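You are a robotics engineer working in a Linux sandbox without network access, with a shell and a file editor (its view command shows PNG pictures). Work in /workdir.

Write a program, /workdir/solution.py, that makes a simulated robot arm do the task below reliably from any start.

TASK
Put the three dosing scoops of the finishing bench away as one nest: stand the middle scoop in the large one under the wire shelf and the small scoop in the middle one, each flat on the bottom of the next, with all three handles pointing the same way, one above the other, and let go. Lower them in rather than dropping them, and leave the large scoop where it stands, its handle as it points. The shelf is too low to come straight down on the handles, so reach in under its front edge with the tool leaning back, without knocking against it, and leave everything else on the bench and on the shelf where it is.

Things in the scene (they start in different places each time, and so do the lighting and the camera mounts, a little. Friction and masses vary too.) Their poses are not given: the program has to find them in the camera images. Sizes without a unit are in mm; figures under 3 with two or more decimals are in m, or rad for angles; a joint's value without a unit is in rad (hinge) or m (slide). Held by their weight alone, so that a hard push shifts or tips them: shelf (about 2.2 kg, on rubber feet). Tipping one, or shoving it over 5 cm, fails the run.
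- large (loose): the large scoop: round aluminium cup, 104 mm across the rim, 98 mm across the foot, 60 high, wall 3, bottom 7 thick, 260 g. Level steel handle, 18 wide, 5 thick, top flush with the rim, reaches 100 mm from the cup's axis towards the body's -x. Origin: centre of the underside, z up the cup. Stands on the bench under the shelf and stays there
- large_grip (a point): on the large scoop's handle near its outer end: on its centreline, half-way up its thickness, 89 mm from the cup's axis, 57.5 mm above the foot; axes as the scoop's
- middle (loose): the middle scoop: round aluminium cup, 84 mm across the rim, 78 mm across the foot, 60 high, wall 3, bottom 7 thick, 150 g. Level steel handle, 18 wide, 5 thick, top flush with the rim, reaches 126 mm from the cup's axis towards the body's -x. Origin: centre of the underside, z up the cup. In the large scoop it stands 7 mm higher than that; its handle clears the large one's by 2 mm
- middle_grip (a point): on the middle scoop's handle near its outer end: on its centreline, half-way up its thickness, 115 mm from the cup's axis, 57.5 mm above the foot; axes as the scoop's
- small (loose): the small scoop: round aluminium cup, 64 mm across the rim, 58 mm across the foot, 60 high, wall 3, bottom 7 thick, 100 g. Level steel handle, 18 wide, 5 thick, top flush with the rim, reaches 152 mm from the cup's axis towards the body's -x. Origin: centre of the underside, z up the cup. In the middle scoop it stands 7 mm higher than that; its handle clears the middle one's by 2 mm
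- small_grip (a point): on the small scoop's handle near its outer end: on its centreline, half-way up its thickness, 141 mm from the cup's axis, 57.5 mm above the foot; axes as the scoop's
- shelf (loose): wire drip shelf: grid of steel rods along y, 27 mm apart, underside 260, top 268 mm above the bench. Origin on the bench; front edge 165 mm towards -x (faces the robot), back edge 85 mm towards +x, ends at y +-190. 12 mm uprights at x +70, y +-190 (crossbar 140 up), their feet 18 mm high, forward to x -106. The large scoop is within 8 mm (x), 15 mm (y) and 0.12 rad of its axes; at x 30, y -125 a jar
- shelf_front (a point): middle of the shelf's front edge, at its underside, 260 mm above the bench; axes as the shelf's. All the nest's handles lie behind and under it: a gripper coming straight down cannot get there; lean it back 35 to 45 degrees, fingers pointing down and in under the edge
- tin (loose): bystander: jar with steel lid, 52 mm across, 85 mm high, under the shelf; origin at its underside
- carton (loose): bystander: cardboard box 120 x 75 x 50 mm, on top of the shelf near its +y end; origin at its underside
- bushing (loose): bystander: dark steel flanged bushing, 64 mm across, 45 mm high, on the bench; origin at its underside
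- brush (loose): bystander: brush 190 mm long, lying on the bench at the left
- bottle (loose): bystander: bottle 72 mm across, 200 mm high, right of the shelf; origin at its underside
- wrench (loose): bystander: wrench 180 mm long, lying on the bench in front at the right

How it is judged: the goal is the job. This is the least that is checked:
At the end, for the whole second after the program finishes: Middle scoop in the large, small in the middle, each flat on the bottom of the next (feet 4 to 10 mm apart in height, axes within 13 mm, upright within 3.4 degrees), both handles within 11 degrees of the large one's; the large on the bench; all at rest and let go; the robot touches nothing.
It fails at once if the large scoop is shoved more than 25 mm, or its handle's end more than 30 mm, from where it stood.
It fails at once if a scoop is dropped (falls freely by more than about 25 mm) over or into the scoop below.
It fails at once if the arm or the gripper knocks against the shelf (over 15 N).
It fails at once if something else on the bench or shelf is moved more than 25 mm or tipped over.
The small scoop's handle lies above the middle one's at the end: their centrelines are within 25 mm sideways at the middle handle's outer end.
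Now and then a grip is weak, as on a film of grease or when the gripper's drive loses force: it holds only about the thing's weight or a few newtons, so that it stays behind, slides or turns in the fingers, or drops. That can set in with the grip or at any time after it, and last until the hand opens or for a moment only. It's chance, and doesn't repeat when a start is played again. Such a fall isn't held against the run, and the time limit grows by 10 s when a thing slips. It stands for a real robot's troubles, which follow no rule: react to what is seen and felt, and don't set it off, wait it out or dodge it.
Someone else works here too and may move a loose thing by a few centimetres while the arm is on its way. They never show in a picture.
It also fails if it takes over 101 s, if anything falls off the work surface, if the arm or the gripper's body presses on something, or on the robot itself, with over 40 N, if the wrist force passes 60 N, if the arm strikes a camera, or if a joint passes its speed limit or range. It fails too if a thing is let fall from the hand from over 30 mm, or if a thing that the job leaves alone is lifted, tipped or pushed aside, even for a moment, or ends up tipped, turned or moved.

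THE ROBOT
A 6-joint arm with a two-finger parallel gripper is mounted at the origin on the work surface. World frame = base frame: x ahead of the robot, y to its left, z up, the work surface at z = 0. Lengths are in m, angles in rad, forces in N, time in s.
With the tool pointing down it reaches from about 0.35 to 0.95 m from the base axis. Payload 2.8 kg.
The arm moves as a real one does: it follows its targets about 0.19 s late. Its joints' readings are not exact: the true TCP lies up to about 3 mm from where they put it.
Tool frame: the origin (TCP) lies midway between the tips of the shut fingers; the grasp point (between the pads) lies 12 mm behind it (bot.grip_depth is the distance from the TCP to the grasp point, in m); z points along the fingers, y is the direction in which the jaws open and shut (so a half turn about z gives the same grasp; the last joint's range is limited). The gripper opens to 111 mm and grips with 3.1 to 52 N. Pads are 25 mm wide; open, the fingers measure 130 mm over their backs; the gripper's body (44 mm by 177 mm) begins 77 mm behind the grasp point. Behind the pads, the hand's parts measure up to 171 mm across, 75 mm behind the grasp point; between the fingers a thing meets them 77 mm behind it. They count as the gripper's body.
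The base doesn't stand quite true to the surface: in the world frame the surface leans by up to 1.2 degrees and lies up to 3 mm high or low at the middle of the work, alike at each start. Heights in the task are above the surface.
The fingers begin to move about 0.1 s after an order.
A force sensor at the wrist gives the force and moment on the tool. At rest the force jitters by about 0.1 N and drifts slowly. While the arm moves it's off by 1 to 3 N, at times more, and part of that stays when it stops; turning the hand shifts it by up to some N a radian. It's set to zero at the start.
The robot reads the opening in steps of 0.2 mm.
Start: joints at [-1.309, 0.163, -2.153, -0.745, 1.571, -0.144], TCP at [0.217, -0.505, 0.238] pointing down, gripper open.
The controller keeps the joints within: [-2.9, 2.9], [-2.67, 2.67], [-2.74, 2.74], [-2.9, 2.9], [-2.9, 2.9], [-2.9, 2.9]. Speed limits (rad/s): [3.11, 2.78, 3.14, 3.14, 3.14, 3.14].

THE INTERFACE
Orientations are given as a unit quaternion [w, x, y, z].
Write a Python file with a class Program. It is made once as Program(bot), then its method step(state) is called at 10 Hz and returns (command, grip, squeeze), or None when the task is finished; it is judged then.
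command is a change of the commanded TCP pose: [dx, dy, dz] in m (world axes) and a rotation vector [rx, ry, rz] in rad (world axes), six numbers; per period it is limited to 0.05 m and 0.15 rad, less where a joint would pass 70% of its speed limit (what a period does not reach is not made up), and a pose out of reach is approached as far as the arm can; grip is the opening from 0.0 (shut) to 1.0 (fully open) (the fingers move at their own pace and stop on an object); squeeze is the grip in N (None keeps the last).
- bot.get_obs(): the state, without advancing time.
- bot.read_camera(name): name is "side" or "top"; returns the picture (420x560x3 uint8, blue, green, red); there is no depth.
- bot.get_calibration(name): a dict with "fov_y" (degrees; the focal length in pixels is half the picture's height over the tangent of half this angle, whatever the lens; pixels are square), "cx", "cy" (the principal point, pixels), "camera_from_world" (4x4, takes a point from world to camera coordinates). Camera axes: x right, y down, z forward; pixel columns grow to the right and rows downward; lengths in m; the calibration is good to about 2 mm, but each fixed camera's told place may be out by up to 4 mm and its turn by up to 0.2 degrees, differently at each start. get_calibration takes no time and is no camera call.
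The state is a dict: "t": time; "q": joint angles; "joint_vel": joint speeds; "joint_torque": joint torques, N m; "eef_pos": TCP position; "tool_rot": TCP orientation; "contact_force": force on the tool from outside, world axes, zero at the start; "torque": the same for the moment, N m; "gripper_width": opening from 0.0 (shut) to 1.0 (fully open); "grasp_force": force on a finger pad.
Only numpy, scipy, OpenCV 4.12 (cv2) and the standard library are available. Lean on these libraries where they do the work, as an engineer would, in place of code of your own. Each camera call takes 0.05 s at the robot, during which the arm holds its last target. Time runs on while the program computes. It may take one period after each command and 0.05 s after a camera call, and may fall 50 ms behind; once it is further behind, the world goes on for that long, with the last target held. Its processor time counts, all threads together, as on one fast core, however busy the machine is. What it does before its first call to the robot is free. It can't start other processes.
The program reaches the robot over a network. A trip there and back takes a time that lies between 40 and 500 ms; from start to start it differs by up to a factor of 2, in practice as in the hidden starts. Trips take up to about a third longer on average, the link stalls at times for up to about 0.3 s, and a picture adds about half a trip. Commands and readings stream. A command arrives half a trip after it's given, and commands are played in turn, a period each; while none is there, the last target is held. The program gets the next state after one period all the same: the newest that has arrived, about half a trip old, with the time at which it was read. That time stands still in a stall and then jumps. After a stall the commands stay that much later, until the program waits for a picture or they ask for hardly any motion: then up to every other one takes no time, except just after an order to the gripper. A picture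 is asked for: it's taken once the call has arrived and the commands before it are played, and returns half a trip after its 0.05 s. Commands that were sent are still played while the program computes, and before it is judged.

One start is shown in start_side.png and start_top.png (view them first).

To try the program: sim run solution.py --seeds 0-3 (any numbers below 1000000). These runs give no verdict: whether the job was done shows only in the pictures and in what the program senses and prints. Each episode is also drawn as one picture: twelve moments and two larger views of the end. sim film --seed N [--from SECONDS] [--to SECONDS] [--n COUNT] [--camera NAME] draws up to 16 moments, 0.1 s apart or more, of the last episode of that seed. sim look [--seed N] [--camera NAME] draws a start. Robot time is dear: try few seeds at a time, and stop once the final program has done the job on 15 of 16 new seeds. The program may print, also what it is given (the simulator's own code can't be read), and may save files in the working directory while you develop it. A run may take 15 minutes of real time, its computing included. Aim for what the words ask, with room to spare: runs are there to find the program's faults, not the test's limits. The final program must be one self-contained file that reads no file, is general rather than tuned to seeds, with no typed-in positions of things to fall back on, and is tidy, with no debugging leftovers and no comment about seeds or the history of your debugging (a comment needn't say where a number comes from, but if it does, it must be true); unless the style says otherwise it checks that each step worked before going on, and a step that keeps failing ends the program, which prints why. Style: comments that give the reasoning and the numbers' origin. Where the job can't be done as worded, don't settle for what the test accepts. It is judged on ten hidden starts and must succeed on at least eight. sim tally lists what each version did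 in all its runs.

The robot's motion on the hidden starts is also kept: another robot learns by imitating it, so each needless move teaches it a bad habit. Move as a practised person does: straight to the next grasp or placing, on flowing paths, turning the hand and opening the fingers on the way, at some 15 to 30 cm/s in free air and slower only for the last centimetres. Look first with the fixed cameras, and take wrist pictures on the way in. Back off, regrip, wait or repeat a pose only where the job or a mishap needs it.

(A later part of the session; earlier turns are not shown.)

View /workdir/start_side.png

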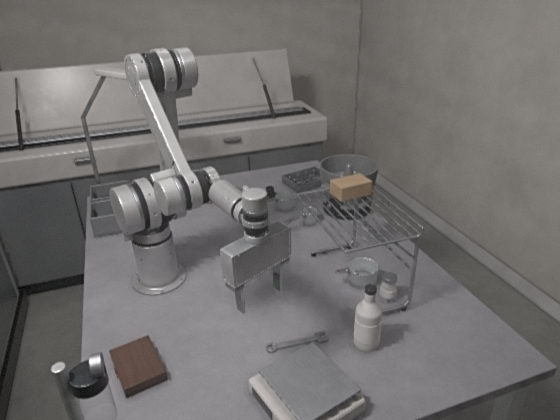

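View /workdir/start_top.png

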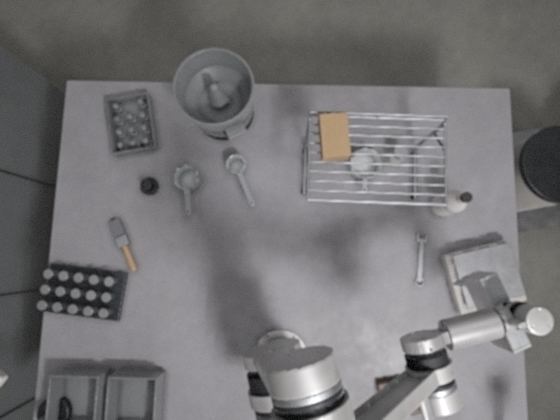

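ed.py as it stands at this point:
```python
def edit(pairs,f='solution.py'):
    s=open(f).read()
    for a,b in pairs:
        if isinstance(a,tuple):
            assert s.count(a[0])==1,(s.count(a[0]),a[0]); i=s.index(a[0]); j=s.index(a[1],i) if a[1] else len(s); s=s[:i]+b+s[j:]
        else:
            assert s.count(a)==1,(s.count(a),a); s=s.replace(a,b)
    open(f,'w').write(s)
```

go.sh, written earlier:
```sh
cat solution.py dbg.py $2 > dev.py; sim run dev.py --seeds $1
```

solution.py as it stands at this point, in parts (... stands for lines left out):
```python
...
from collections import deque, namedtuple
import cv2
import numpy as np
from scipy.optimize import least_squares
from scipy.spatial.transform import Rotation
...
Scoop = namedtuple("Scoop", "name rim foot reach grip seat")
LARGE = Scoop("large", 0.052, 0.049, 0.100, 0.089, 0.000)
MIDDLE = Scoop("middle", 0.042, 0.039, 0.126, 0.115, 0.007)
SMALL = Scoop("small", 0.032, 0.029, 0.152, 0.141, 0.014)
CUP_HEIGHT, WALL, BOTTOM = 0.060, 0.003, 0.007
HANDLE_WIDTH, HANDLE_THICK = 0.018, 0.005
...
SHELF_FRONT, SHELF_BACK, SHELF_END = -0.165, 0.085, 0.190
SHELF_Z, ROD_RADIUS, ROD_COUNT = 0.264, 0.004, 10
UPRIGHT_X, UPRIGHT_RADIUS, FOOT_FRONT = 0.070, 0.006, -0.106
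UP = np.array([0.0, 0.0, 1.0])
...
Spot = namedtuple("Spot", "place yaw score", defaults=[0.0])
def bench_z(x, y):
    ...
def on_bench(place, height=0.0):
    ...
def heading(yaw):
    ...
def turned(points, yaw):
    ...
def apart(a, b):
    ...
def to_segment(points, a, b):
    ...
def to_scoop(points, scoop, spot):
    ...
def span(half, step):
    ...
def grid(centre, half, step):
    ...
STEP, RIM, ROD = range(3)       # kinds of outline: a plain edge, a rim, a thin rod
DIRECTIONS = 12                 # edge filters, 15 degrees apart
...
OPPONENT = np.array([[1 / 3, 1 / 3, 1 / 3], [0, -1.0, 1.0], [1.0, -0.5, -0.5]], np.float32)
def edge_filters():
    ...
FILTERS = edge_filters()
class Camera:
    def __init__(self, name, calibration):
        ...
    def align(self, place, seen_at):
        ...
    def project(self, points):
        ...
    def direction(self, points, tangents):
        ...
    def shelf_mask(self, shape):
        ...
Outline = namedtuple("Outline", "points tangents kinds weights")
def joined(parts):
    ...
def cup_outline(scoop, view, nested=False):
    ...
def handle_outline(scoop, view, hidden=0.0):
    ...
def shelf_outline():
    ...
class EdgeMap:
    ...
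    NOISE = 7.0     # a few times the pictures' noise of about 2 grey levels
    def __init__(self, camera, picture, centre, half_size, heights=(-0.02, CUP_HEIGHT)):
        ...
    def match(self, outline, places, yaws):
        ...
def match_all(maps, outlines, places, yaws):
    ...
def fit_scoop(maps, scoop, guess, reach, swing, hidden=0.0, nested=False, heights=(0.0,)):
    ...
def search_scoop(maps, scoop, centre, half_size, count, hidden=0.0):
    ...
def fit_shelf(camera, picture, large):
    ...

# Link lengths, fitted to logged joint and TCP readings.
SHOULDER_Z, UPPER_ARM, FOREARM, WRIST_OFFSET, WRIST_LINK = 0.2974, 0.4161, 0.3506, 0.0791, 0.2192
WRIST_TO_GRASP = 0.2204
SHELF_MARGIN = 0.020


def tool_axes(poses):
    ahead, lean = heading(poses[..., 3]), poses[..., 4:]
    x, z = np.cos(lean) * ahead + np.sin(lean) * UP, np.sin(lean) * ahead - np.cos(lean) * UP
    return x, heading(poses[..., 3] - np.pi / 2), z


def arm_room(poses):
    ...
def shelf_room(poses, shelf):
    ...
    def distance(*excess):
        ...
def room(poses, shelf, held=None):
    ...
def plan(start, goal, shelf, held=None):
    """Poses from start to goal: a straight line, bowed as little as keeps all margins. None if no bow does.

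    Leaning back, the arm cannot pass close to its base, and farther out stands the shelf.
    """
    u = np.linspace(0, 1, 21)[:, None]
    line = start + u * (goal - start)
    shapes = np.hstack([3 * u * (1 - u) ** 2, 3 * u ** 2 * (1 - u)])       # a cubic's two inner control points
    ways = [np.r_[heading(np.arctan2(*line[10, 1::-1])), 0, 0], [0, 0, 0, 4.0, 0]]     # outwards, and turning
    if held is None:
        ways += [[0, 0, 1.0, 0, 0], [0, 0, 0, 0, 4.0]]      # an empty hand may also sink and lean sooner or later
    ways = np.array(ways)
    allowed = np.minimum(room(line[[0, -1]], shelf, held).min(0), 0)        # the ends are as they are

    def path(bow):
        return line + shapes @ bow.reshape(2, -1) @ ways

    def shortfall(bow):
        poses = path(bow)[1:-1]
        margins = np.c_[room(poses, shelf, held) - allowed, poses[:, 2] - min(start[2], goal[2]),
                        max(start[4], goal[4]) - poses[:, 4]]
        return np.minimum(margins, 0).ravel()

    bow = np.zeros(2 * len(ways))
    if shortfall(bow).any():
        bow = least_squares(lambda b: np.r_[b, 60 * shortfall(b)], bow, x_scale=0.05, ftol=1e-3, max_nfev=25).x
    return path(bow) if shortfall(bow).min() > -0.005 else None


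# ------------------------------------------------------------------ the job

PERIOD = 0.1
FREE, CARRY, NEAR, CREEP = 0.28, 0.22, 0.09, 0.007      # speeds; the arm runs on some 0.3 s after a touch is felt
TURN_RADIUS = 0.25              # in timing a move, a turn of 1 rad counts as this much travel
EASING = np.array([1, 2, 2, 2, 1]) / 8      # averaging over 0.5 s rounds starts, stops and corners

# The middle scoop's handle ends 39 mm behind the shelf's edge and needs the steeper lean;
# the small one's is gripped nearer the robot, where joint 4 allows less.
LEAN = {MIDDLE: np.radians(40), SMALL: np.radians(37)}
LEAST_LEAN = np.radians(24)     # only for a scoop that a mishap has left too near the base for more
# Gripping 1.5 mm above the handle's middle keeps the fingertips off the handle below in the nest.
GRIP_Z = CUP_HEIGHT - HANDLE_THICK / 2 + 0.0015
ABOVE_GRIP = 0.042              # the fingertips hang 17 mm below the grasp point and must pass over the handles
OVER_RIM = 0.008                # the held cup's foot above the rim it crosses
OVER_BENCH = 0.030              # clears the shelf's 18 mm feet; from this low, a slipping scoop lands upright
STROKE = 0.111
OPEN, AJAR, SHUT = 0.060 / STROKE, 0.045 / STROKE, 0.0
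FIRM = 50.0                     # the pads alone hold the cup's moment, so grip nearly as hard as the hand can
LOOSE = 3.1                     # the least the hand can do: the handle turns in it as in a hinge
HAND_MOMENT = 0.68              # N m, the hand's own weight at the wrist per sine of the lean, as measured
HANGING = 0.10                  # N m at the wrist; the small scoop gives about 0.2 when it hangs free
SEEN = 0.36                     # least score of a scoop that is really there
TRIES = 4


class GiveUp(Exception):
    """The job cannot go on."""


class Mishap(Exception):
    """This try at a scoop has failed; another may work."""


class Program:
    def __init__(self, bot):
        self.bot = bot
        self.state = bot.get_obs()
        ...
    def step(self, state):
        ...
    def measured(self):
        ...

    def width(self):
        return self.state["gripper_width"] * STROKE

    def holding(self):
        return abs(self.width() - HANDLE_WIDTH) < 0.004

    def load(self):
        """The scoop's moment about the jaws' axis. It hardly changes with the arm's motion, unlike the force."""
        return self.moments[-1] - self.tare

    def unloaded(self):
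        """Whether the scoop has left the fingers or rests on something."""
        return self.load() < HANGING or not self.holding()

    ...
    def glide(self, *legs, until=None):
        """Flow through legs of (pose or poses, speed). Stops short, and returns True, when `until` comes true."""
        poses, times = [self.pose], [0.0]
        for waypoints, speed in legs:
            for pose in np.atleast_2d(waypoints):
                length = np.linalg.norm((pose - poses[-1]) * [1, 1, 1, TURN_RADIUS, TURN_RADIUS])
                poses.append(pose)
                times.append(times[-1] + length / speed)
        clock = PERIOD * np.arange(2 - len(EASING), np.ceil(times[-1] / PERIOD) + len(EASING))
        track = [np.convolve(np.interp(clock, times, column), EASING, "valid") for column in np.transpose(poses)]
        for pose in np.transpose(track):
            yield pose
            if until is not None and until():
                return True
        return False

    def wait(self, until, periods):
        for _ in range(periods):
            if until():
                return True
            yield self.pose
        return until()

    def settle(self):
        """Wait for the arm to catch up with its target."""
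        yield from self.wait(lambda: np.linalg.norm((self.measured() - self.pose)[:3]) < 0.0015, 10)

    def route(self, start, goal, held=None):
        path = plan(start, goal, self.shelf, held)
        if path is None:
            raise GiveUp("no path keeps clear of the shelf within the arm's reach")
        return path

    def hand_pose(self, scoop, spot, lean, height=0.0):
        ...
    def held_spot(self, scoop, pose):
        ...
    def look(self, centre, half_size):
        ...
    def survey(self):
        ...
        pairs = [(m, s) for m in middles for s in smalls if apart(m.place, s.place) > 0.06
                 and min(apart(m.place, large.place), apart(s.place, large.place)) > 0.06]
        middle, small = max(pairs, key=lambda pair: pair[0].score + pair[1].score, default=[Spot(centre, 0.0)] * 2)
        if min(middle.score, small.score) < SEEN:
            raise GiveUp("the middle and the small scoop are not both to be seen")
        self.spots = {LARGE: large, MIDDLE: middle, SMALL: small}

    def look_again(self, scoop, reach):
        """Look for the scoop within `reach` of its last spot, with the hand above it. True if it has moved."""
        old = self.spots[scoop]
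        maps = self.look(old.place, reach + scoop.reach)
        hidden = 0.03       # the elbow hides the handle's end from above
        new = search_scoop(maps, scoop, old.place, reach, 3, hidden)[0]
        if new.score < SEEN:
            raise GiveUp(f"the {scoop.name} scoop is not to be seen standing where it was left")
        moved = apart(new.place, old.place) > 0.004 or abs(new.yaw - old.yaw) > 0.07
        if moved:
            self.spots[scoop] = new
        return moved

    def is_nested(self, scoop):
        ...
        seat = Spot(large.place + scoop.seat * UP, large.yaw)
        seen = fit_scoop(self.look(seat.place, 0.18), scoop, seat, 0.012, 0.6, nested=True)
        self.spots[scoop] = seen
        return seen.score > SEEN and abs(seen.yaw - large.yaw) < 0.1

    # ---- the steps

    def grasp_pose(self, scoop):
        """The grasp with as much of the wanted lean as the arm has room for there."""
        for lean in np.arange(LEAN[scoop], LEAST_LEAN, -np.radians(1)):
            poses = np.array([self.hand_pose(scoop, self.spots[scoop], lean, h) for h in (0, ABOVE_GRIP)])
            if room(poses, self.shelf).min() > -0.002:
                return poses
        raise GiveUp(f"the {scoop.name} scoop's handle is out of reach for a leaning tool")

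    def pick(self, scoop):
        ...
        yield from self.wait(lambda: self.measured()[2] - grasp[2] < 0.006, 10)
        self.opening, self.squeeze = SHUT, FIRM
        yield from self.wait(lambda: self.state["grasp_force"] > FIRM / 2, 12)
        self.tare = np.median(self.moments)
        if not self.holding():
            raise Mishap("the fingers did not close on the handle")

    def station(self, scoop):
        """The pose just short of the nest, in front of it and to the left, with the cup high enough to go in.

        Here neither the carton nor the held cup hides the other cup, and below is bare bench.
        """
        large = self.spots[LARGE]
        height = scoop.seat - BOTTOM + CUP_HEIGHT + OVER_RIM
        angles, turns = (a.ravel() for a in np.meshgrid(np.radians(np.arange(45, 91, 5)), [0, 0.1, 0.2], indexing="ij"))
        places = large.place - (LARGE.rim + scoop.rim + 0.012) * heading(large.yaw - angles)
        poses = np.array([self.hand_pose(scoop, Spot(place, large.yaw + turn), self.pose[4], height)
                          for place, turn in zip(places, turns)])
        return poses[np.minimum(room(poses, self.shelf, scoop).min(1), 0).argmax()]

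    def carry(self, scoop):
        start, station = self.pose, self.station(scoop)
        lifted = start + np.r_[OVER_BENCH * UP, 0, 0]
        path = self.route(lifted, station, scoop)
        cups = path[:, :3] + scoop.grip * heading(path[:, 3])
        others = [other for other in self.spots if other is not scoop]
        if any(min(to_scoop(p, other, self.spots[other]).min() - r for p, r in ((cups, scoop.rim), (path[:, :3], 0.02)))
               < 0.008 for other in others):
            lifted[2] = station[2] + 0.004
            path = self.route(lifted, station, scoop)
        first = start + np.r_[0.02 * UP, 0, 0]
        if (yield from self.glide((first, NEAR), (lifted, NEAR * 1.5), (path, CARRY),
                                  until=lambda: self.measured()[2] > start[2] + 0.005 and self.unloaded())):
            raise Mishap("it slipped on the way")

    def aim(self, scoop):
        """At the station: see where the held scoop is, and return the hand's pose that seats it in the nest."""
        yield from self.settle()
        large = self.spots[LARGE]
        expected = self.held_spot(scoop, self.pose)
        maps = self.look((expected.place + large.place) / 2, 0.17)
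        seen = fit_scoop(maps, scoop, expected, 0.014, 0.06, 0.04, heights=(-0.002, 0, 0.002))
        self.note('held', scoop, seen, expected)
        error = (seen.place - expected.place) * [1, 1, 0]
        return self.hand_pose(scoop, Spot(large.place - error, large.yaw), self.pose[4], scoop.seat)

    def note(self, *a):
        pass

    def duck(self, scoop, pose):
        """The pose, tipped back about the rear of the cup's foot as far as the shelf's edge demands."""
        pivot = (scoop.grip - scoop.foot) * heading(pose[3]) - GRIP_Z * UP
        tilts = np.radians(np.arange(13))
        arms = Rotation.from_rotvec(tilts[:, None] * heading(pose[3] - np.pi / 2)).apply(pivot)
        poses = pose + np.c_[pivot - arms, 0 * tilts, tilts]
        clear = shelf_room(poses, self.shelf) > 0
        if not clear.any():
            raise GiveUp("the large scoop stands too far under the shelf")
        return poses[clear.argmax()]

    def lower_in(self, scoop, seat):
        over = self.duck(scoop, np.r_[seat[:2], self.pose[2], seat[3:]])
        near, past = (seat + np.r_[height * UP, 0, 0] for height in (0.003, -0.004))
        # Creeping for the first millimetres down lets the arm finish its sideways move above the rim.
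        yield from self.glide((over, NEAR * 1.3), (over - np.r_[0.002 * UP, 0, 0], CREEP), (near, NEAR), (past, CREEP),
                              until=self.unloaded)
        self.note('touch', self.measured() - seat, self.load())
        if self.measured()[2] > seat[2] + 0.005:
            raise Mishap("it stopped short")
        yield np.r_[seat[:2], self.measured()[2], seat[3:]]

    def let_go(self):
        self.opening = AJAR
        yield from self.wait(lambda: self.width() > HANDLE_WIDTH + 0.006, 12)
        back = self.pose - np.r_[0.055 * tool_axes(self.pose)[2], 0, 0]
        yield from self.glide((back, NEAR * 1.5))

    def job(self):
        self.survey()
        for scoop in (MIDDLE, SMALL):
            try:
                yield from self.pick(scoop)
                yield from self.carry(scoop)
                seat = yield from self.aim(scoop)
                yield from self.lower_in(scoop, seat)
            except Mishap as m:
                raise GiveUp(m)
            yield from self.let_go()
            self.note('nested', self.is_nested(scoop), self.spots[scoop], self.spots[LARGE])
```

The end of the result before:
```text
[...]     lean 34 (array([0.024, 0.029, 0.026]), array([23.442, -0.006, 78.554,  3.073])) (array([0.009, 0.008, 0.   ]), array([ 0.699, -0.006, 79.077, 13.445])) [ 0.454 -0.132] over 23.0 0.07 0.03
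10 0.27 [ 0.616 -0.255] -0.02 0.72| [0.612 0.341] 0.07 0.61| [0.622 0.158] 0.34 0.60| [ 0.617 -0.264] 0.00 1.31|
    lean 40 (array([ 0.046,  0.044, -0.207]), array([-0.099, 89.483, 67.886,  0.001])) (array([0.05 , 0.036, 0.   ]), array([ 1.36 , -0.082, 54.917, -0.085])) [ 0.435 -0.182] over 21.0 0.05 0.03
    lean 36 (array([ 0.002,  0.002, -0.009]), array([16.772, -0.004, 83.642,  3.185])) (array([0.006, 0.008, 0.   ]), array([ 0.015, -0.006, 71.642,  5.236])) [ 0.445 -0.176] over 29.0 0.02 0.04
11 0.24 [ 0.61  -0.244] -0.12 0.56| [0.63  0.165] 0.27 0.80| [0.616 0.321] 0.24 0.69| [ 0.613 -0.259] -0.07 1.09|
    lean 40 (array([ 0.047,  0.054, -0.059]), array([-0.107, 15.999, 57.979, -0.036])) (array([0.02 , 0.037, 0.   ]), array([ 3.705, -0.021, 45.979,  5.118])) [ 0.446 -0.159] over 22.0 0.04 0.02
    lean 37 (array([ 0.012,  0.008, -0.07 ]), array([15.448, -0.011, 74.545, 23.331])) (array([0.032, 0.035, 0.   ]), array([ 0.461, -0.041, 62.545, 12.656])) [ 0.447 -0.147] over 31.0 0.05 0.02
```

```bash
cd /workdir; bash go.sh 0; cat > lg.py <<'E'
import pickle,sys,numpy as np
np.set_printoptions(precision=3,suppress=True,linewidth=200)
d=pickle.load(open('logs/%03d.pkl'%int(sys.argv[1]),'rb'));a,b=(float(x) for x in (sys.argv[2:4] or (0,999)))
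for l in d['log']:
    s=l['st']
    if a<=s['t']<=b: print('%.2f %-22s'%(s['t'],l['ph'][-22:]),(l['pose'][:3]*1e3).round(1),(l['meas'][:3]*1e3).round(1),l['meas'][3:].round(2),'ld %.2f w %.1f gf %.0f'%(l['load'],s['gripper_width']*111,s['grasp_force']),s['contact_force'].round(1),'tz %.2f'%s['torque'][2],'cpu %.2f'%l['cpu'] if l['cpu']>.02 else '')
E
python3 lg.py 0
```

```text
seed 0: ran (8.33 s, 0.33 s of it while the program computed)
  peaks (forces smoothed over 0.04 s; joint_speed as a share of its limit): {'wrist_N': 1.71, 'joint_speed': 0.3}
  printed:
    /workdir/logs/000.pkl
    4.1 again middle moved=False d=[0.5    1.     0.0133] dyaw=-0.008 score 0.65
    Giving up: it slipped on the way
seed 0 drawn, picture: /workdir/pics/film_15_0.png
1 run
0.00 pick/glide             [ 218.9 -502.5  248.7] [ 217.  -504.9  249.4] [-1.16 -0.  ] ld 0.00 w 111.0 gf 0 [0. 0. 0.] tz 0.00 cpu 0.49
0.83 pick/glide             [ 224.4 -495.   246.8] [ 217.  -504.9  249.3] [-1.17 -0.  ] ld 0.01 w 111.0 gf 0 [ 0.  -0.1  0.1] tz 0.00 
0.93 pick/glide             [ 233.6 -482.5  243.7] [ 217.  -504.9  249.3] [-1.16 -0.  ] ld 0.00 w 111.0 gf 0 [-0.   0.1 -0.3] tz 0.00 
1.03 pick/glide             [ 246.5 -465.1  239.2] [ 217.  -504.9  249.4] [-1.16 -0.  ] ld -0.00 w 106.1 gf 0 [0.1 0.1 0.1] tz -0.01 
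1.13 pick/glide             [ 261.  -445.   234.1] [ 218.9 -504.   249.4] [-1.16  0.  ] ld -0.04 w 94.6 gf 0 [ 0.1 -0.2  0.3] tz -0.00 
1.23 pick/glide             [ 275.4 -424.9  229.1] [ 224.6 -495.5  246.1] [-1.14  0.01] ld -0.03 w 82.5 gf 0 [-0.4 -0.1 -0.4] tz 0.01 
1.33 pick/glide             [ 289.6 -404.7  224. ] [ 234.2 -482.2  243. ] [-1.11  0.02] ld -0.01 w 70.3 gf 0 [-2.2  0.1 -0.5] tz -0.01 
1.43 pick/glide             [ 303.5 -384.3  218.9] [ 246.8 -465.8  239.5] [-1.07  0.03] ld -0.02 w 61.5 gf 0 [ 0.3 -1.7 -0.6] tz 0.00 
1.53 pick/glide             [ 317.2 -363.8  213.9] [ 260.7 -447.   234.9] [-1.03  0.04] ld 0.01 w 60.1 gf 0 [-1.4  1.1 -0.8] tz 0.01 
1.63 pick/glide             [ 330.7 -343.2  208.8] [ 275.  -427.4  230.1] [-0.98  0.06] ld -0.01 w 59.9 gf 0 [0.1 0.  1.7] tz -0.01 
1.73 pick/glide             [ 343.9 -322.4  203.8] [ 289.2 -407.3  225.1] [-0.94  0.07] ld 0.02 w 59.9 gf 0 [ 1.2  1.3 -0.1] tz -0.00 
1.83 pick/glide             [ 356.8 -301.5  198.8] [ 303.3 -387.1  221.1] [-0.89  0.09] ld 0.02 w 59.9 gf 0 [-0.2  0.4 -0.3] tz -0.00 
1.93 pick/glide             [ 369.5 -280.5  193.8] [ 317.4 -367.2  218.8] [-0.85  0.11] ld 0.01 w 59.9 gf 0 [1.5 0.2 0.8] tz -0.00 
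2.03 pick/glide             [ 381.8 -259.3  188.7] [ 331.1 -346.9  214.9] [-0.8   0.13] ld 0.00 w 59.9 gf 0 [1.5 0.8 0.4] tz 0.01 
2.13 pick/glide             [ 393.7 -238.   183.7] [ 344.5 -326.2  209.6] [-0.75  0.15] ld 0.02 w 59.9 gf 0 [-1.1  0.2  0.9] tz 0.01 
2.23 pick/glide             [ 405.4 -216.6  178.8] [ 357.5 -305.3  204.4] [-0.71  0.17] ld 0.01 w 59.9 gf 0 [-0.5  0.8  0.5] tz 0.02 
2.33 pick/glide             [ 416.6 -194.9  173.8] [ 370.3 -284.3  199.4] [-0.66  0.19] ld 0.01 w 59.9 gf 0 [0.3 2.2 0.2] tz -0.01 
2.43 pick/glide             [ 427.5 -173.2  168.9] [ 382.8 -263.2  194.4] [-0.61  0.21] ld -0.00 w 59.9 gf 0 [ 0.4  0.4 -1.8] tz -0.01 
2.53 pick/glide             [ 437.9 -151.3  163.9] [ 394.9 -242.   189.4] [-0.57  0.23] ld 0.01 w 59.9 gf 0 [-3.9 -0.5  0.4] tz -0.00 
2.63 pick/glide             [ 448.  -129.2  159. ] [ 406.7 -220.5  184.5] [-0.52  0.25] ld 0.00 w 59.9 gf 0 [-0.5 -0.5 -0.2] tz -0.02 
2.73 pick/glide             [ 457.6 -107.   154.2] [ 418.1 -198.9  179.4] [-0.47  0.27] ld 0.00 w 59.9 gf 0 [ 0.9  1.3 -2.5] tz 0.00 
2.83 pick/glide             [466.7 -84.7 149.3] [ 429.2 -177.1  174.5] [-0.43  0.3 ] ld -0.00 w 59.9 gf 0 [ 0.   1.3 -0.1] tz -0.01 
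2.93 pick/glide             [475.4 -62.2 144.5] [ 439.8 -155.1  169.5] [-0.38  0.32] ld 0.03 w 59.9 gf 0 [-0.1  0.9  0.2] tz 0.02 
3.03 pick/glide             [483.6 -39.6 139.7] [ 449.9 -133.   164.5] [-0.34  0.34] ld 0.02 w 59.9 gf 0 [ 0.4 -1.4  2.5] tz 0.01 
3.13 pick/glide             [491.3 -16.9 135. ] [ 458.8 -110.4  159. ] [-0.29  0.37] ld -0.01 w 59.9 gf 0 [-0.6 -0.1 -0.1] tz -0.00 
3.23 pick/glide             [498.5   5.9 130.2] [465.5 -87.  152.9] [-0.24  0.39] ld 0.03 w 59.9 gf 0 [ 0.3 -1.1 -1.1] tz 0.01 
3.33 pick/glide             [505.2  28.9 125.6] [473.9 -64.4 148. ] [-0.2   0.41] ld -0.00 w 59.9 gf 0 [ 0.2 -1.3 -1.3] tz 0.03 
3.43 pick/glide             [511.4  51.9 120.9] [482.3 -42.  143.2] [-0.15  0.44] ld 0.03 w 59.9 gf 0 [-0.8  0.1  1.6] tz 0.01 
3.53 pick/glide             [517.1  75.  116.4] [490.2 -19.4 138.6] [-0.11  0.47] ld 0.02 w 59.9 gf 0 [ 1.  -0.1 -2.5] tz 0.01 
3.62 pick/glide             [522.2  97.9 111.9] [497.    1.5 134.2] [-0.06  0.5 ] ld 0.01 w 59.9 gf 0 [-1.6 -0.9 -2.5] tz 0.01 
3.73 pick/glide             [526.2 117.6 108.1] [504.5  26.3 129.3] [-0.01  0.53] ld 0.02 w 59.9 gf 0 [-0.7 -0.5  0.1] tz 0.01 
3.83 pick/glide             [529.  131.6 105.4] [510.8  49.3 124.7] [0.03 0.56] ld 0.02 w 59.9 gf 0 [ 0.8 -0.7  0.6] tz 0.00 
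3.93 pick/glide             [530.5 139.7 103.8] [516.6  72.3 120.2] [0.08 0.6 ] ld 0.03 w 59.9 gf 0 [-1.6  0.7 -1.8] tz 0.03 
4.03 pick/glide             [531.  142.3 103.3] [521.4  94.3 115.6] [0.12 0.63] ld 0.03 w 59.9 gf 0 [-1.6  0.5  0.8] tz 0.02 
4.12 pick/glide             [531.  142.3 102.2] [524.7 111.8 111.8] [0.15 0.65] ld 0.02 w 59.9 gf 0 [-0.4 -2.  -1. ] tz 0.00 cpu 0.07
4.71 pick/glide             [531.  142.3  98.8] [531.2 141.4 104.7] [0.21 0.7 ] ld 0.02 w 59.9 gf 0 [-0.7 -0.5 -0.1] tz 0.02 
4.81 pick/glide             [531.  142.3  93.2] [531.2 141.5 104.5] [0.21 0.7 ] ld 0.02 w 59.9 gf 0 [-0.8 -0.6 -0.3] tz -0.00 
4.91 pick/glide             [531.  142.3  85.3] [531.2 141.7 103.9] [0.21 0.7 ] ld 0.01 w 59.9 gf 0 [-0.2 -0.4 -0.3] tz -0.00 
5.01 pick/glide             [531.  142.3  76.7] [531.4 141.8 102.4] [0.21 0.7 ] ld 0.03 w 59.9 gf 0 [-0.2 -0.6 -0.2] tz 0.01 
5.11 pick/glide             [531.  142.3  69.6] [531.4 141.9  98.8] [0.21 0.7 ] ld 0.01 w 59.9 gf 0 [-1.5 -0.4 -0.6] tz 0.00 
5.21 pick/glide             [531.  142.3  64.7] [531.4 141.9  92.7] [0.21 0.7 ] ld 0.01 w 59.9 gf 0 [-0.4 -1.3 -0.5] tz -0.00 
5.30 pick/glide             [531.  142.3  62.1] [531.2 141.9  85.3] [0.21 0.7 ] ld 0.02 w 59.9 gf 0 [ 0.3 -0.6 -0.7] tz 0.01 
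5.41 pick/glide             [531.  142.3  61.3] [530.8 141.9  76.1] [0.21 0.7 ] ld 0.03 w 59.9 gf 0 [-1.2  0.7 -1.5] tz 0.01 
5.51 pick/wait              [531.  142.3  61.3] [530.6 141.8  69.4] [0.21 0.7 ] ld 0.03 w 59.9 gf 0 [-0.9 -0.9 -0. ] tz -0.01 
5.61 pick/wait              [531.  142.3  61.3] [530.6 141.9  65.2] [0.21 0.7 ] ld 0.02 w 59.9 gf 0 [-0.5  0.2 -0.1] tz 0.01 
5.70 pick/wait              [531.  142.3  61.3] [530.8 141.9  63.2] [0.21 0.7 ] ld 0.04 w 59.9 gf 0 [-0.7 -0.4 -0.2] tz 0.00 
5.81 pick/wait              [531.  142.3  61.3] [531.  141.9  62.4] [0.21 0.7 ] ld 0.01 w 59.9 gf 0 [-0.3  0.1 -0.4] tz -0.00 
5.91 pick/wait              [531.  142.3  61.3] [531.2 141.9  62.5] [0.21 0.7 ] ld 0.00 w 55.0 gf 0 [-0.4 -0.1 -0.3] tz 0.01 
6.01 pick/wait              [531.  142.3  61.3] [531.3 141.9  62.5] [0.21 0.7 ] ld 0.02 w 43.8 gf 0 [-0.5 -0.  -0.2] tz 0.02 
6.11 pick/wait              [531.  142.3  61.3] [531.2 141.9  62.3] [0.21 0.7 ] ld 0.03 w 31.4 gf 0 [-0.4 -0.2 -0.2] tz -0.01 
6.21 pick/wait              [531.  142.3  61.3] [531.2 141.9  62.1] [0.21 0.7 ] ld 0.03 w 19.2 gf 0 [-0.6 -0.5 -0.4] tz -0.01 
6.31 carry/glide            [531.  142.3  62.4] [531.1 141.9  62. ] [0.21 0.7 ] ld -0.08 w 17.2 gf 50 [-1.2 -0.2  0.5] tz 0.04 cpu 0.07
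6.41 carry/glide            [531.  142.3  65.8] [531.1 141.9  62. ] [0.21 0.7 ] ld -0.07 w 17.2 gf 50 [-0.2 -1.7  0.1] tz -0.19 
6.50 carry/glide            [531.  142.2  71.8] [531.1 141.9  62. ] [0.21 0.7 ] ld -0.09 w 17.9 gf 8 [-0.3 -0.4  0.2] tz -0.08 
6.61 carry/glide            [530.7 139.3  79.6] [531.1 141.9  62. ] [0.21 0.7 ] ld -0.08 w 17.9 gf 7 [-0.2 -0.3 -0. ] tz -0.06 
6.71 carry/glide            [530.  131.   86.9] [531.1 141.9  62. ] [0.21 0.7 ] ld -0.05 w 17.9 gf 7 [-0.2 -0.4 -0.4] tz -0.07 
6.81 carry/glide            [528.8 117.2  92.6] [531.3 141.9  65. ] [0.21 0.7 ] ld 0.06 w 17.9 gf 7 [-0.  -0.9 -1.6] tz -0.01 
6.90                        [528.8 117.2  92.6] [530.8 142.2  71.6] [0.21 0.7 ] ld 0.02 w 17.9 gf 7 [-0.9 -0.3  0.6] tz -0.02
```

```bash
cd /workdir; python3 - <<'E'
from ed import edit
edit([
('''    """This try at a scoop has failed; another may work."""
''','''    """This try at a scoop has failed and the hand has let go; another try may work."""
'''),
('''        return self.load() < HANGING or not self.holding()
''','''        return self.load() < HANGING or not self.gripping()
'''),
('''    def load(self):''','''    def gripping(self):
        return self.holding() and self.state["grasp_force"] > FIRM / 3

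    def load(self):'''),
('''    def route(self''','''    def halt(self):
        """Stop where the arm is: its target has run ahead by the lag, so take that back."""
        here = self.measured()
        yield from np.linspace(self.pose, here, 2 + int(np.linalg.norm((here - self.pose)[:3]) / 0.04))[1:]

    def route(self'''),
(("    def grasp_pose(","    def station("),
'''    def grasp_pose(self, scoop, spot):
        """The grasp, with as much of the wanted lean as the arm has room for there, and the pose above it."""
        leans = np.arange(LEAN[scoop], LEAST_LEAN, -np.radians(1))
        poses = np.array([[self.hand_pose(scoop, spot, lean, h) for h in (0, ABOVE_GRIP)] for lean in leans])
        # At rest, and for this one pose, part of the margins may be spent.
        least = room(poses.reshape(-1, 5), self.shelf) + [0.004, 0.004, 0, 0.008]
        least = np.minimum(least.reshape(len(leans), -1).min(1), 0)
        if least.max() < -0.004:
            raise GiveUp(f"the {scoop.name} scoop's handle is out of reach for a leaning tool")
        return poses[least.argmax()]

    def approach(self, grasp, above):
        """Bring the open hand over the handle, unless it is there or astride the handle already."""
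        if apart(self.pose, grasp) < 0.012 and abs(self.pose[3] - grasp[3]) < 0.15:
            return []
        start = raised(self.pose, max(0, above[2] - self.pose[2]))
        return [(start, BRISK), (self.route(start, above), FREE if apart(start, above) > 0.1 else BRISK)]

    def pick(self, scoop):
        self.opening, self.squeeze = OPEN, FIRM
        yield from self.glide(*self.approach(*self.grasp_pose(scoop, self.spots[scoop])))
        # Someone may have moved it meanwhile: look as late as possible.
        self.look_again(scoop)
        grasp, above = self.grasp_pose(scoop, self.spots[scoop])
        yield from self.glide(*self.approach(grasp, above), (grasp, NEAR))
        # The fingers take longer to close than the arm to catch up.
        self.opening = SHUT
        yield from self.wait(lambda: self.width() < HANDLE_WIDTH + 0.002, 15)
        self.tare = np.median(self.moments)     # mostly from before the pads touched
        if not (yield from self.wait(self.gripping, 2)):
            yield from self.open_hand()
            raise Mishap("the fingers got no firm hold of the handle")

    def open_hand(self):
        self.opening, self.squeeze = AJAR, FIRM
        if not (yield from self.wait(lambda: self.width() > HANDLE_WIDTH + 0.006, 20)):
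            raise GiveUp("the gripper does not open")

    def ease_down(self, *legs):
        """Lower a scoop that has turned in the fingers, so that it turns back and stands flat, and let go."""
        def yielding():
            if self.load() < -HANGING:      # the grip has come back and is pressing the cup down
                self.squeeze = LOOSE
        yield from self.glide(*legs, until=yielding)
        yield from self.settle()
        yield from self.open_hand()

    def set_down(self, scoop, path):
        """After a slip: stand the scoop on bare bench, at the nearest pose of the path where there is room for it."""
        spot = self.held_spot(scoop, self.pose)
        if self.holding():
            cups = path[:, :3] + scoop.grip * heading(path[:, 3])
            foot = self.shelf.place + turned([[x, SHELF_END, 0] for x in (FOOT_FRONT, UPRIGHT_X)], self.shelf.yaw)
            free = np.minimum(self.room_by_scoops(scoop, path), to_segment(cups, *foot) - scoop.rim - 0.015)
            pose = path[np.argmin(apart(path, self.pose) - 10 * np.minimum(free, 0))]
            spot = self.held_spot(scoop, pose)
            down = self.grasp_pose(scoop, spot._replace(place=on_bench(spot.place)))[0]
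            over = np.r_[down[:2], self.pose[2], down[3], self.pose[4]]
            yield from self.ease_down((over, NEAR), (raised(down, 0.006), NEAR * 0.7), (down, NEAR / 3))
        else:
            yield from self.open_hand()
        self.spots[scoop] = spot._replace(place=on_bench(spot.place))

    def room_by_scoops(self, scoop, path):
        """The least room in plan, at each pose, between the other scoops and the held cup or the fingers."""
        cups = path[:, :3] + scoop.grip * heading(path[:, 3])
        return np.min([to_scoop(points, other, spot) - radius - 0.008
                       for other, spot in self.spots.items() if other is not scoop
                       for points, radius in ((cups, scoop.rim), (path[:, :3], 0.025))], 0)

'''),
(("    def carry(","    def duck("),
'''    def carry(self, scoop):
        """Lift and take the scoop to the station, as low as the things on the way allow."""
        start, station = self.pose, self.station(scoop)
        lifted = raised(start, OVER_BENCH)
        if self.room_by_scoops(scoop, np.linspace(start, station, 20)[:-2]).min() < 0:
            lifted[2] = station[2] + 0.003
        path = self.route(lifted, station, scoop)

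        def slipped():
            return self.unloaded() if self.measured()[2] > start[2] + 0.005 else not self.gripping()

        legs = (raised(start, 0.02), NEAR), (lifted, BRISK), (path, CARRY)
        if (yield from self.glide(*legs, until=slipped)) or (yield from self.settle(slipped)):
            yield from self.halt()
            yield from self.set_down(scoop, path)
            raise Mishap("it slipped on the way")

    def aim(self, scoop):
        """At the station: see where the held scoop and the nest are, and return the hand's pose that seats it."""
        large = self.spots[LARGE]
        expected = self.held_spot(scoop, self.pose)
        maps = self.look((expected.place + large.place) / 2, 0.17)
        seen = fit_scoop(maps, scoop, expected, 0.014, 0.06, 0.04, heights=(-0.002, 0, 0.002))
        self.note('held', scoop.name, (seen.place - expected.place)*1e3, round(seen.yaw-expected.yaw,3), round(seen.score,2))
        yield self.pose
        if self.unloaded():
            yield from self.set_down(scoop, self.pose[None])
            raise Mishap("it slipped at the station")
        error = (seen.place - expected.place) * [1, 1, 0]
        return self.hand_pose(scoop, Spot(large.place - error, large.yaw), self.pose[4], scoop.seat)

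    def note(self, *a):
        pass

'''),
(("    def lower_in(",None),
'''    def lower_in(self, scoop, seat):
        """From the station over the rim and down until the scoop is felt to stand; then let go."""
        station = self.pose
        over = self.duck(scoop, np.r_[seat[:2], station[2], seat[3:]])
        # Creeping down the first millimetres lets the arm finish its sideways move above the rim.
        legs = (over, BRISK), (raised(over, -0.002), CREEP), (raised(seat, 0.003), NEAR), (raised(seat, -0.006), CREEP)
        if not (yield from self.glide(*legs, until=self.unloaded)):
            raise GiveUp(f"the {scoop.name} scoop finds no bottom in the nest")
        stop = self.measured()
        self.note('touch', (stop - seat)[:3]*1e3, round(self.load(),2))
        if stop[2] < seat[2] + 0.005:
            yield np.r_[seat[:2], stop[2], seat[3:]]
            yield from self.open_hand()
            return

        yield from self.halt()
        # Only a firm grip presses: it is then the rim that is in the way. Anything else is a slip.
        on_rim = self.load() < -HANGING and self.gripping() and 0.042 < stop[2] - seat[2] < 0.058
        if on_rim or apart(stop, seat) > LARGE.rim:
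            yield from self.glide(*[(over, NEAR)] * int(on_rim), (station, NEAR))
            yield from self.set_down(scoop, station[None])
            raise Mishap("it met the rim" if on_rim else "it slipped short of the nest")
        if self.holding():      # the cup below is under it, so the way on is the shortest way to safety
            centred = over if stop[2] > over[2] - 0.003 else self.pose
            yield from self.ease_down((centred, NEAR), (raised(seat, 0.006), NEAR * 0.7), (seat, NEAR / 3))
        else:
            yield from self.open_hand()

    def withdraw(self):
        """Back out along the fingers, from under the shelf's edge."""
        yield from self.glide((self.pose - np.r_[0.055 * tool_axes(self.pose)[2], 0, 0], BRISK))

    def put_away(self, scoop):
        for _ in range(TRIES):
            try:
                yield from self.pick(scoop)
                yield from self.carry(scoop)
                seat = yield from self.aim(scoop)
                yield from self.lower_in(scoop, seat)
                yield from self.withdraw()
                ok = self.is_nested(scoop)
                self.note('nested', ok, (self.spots[scoop].place-self.spots[LARGE].place)*1e3, round(self.spots[scoop].yaw-self.spots[LARGE].yaw,3), round(self.spots[scoop].score,2))
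                return
            except Mishap as mishap:
                print(f"The {scoop.name} scoop: {mishap}.")
        raise GiveUp(f"the {scoop.name} scoop is not nested after {TRIES} tries")

    def job(self):
        self.survey()
        yield from self.put_away(MIDDLE)
        yield from self.put_away(SMALL)
        print("The scoops are nested.")
'''),
(("    def settle(","    def halt("),
'''    def settle(self, until=lambda: False):
        """Wait for the arm to catch up with its target; returns `until`, which also ends the wait."""
        yield from self.wait(lambda: until() or np.linalg.norm((self.measured() - self.pose)[:3]) < 0.002, 10)
        return until()

'''),
("        poses, times = [self.pose], [0.0]\n","        if not legs:\n            return False\n        poses, times = [self.pose], [0.0]\n"),
("FREE, CARRY, NEAR, CREEP = 0.28, 0.22, 0.09, 0.007      # speeds;","FREE, CARRY, BRISK, NEAR = 0.28, 0.22, 0.14, 0.09       # speeds\nCREEP = 0.007                   #"),
("def tool_axes(","def raised(pose, height):\n    return pose + [0, 0, height, 0, 0]\n\n\ndef tool_axes("),
("def look_again(self, scoop, reach):","def look_again(self, scoop, reach=0.07):"),
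])
E
bash go.sh 0-2
```

```text
seed 0: ran (27.86 s, 0.13 s of it while the program computed)
  peaks (forces smoothed over 0.04 s; joint_speed as a share of its limit): {'wrist_N': 3.05, 'joint_speed': 0.3}
  printed:
    /workdir/logs/001.pkl
    3.9 again middle moved=False d=[0.5    1.     0.0133] dyaw=0.002 score 0.63
    8.6 held middle [-1.      2.     -3.0065] -0.022 0.57
    11.9 touch [ 0.2513 -0.5112  0.3188] -0.04
    13.2 nested True [ 3.     -2.      7.0395] -0.008 0.57
    16.0 again small moved=False d=[0.5    0.     0.0083] dyaw=0.005 score 0.71
    21.6 held small [ 2.5    -1.     -2.9638] -0.038 0.55
    24.7 touch [ 0.2392 -0.5185  0.2008] 0.03
    26.0 nested True [ 1.5     0.5    14.0273] -0.022 0.62
    The scoops are nested.
seed 1: ran (27.94 s, 0.41 s of it while the program computed)
  peaks (forces smoothed over 0.04 s; joint_speed as a share of its limit): {'wrist_N': 2.0, 'joint_speed': 0.38}
  printed:
    /workdir/logs/001.pkl
    4.7 again middle moved=False d=[-1.5     1.     -0.0197] dyaw=0.000 score 0.57
    10.4 held middle [-2.5     0.5    -2.0388] -0.045 0.59
    13.5 touch [ 0.2628 -0.5227  0.8686] 0.08
    14.8 nested True [-5.    2.5   6.93] -0.015 0.55
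    17.2 again small moved=False d=[-0.5     0.5    -0.0057] dyaw=0.015 score 0.60
    21.8 held small [ 0.5     1.5    -2.9842] -0.03 0.56
    24.9 touch [ 0.2517 -0.5257  0.0181] 0.04
    26.2 nested True [-3.5     0.     13.9422] -0.03 0.56
    The scoops are nested.
seed 2: ran (26.93 s, 0.46 s of it while the program computed)
  peaks (forces smoothed over 0.04 s; joint_speed as a share of its limit): {'wrist_N': 3.75, 'joint_speed': 0.33}; upsets: ['middle was moved 19 mm at 4.2 s']
  printed:
    /workdir/logs/001.pkl
    4.8 again middle moved=True d=[17.5    -9.5     0.2413] dyaw=-0.018 score 0.72
    10.3 held middle [ 2.     1.    -1.962] -0.082 0.64
    13.3 touch [ 0.2623 -0.5197  0.5498] -0.1
    14.5 nested True [1.5    2.5    7.0373] -0.03 0.78
    16.7 again small moved=False d=[ 0.     -0.5    -0.0025] dyaw=-0.008 score 0.71
    21.0 held small [ 3.5     2.     -2.9322] -0.06 0.64
    24.0 touch [ 0.2705 -0.5536  0.8822] 0.04
    25.2 nested True [-3.     2.5   13.963] 0.008 0.78
    The scoops are nested.
seed 0 drawn, picture: /workdir/pics/film_18_0.png
seed 1 drawn, picture: /workdir/pics/film_18_1.png
seed 2 drawn, picture: /workdir/pics/film_18_2.png
3 run
```

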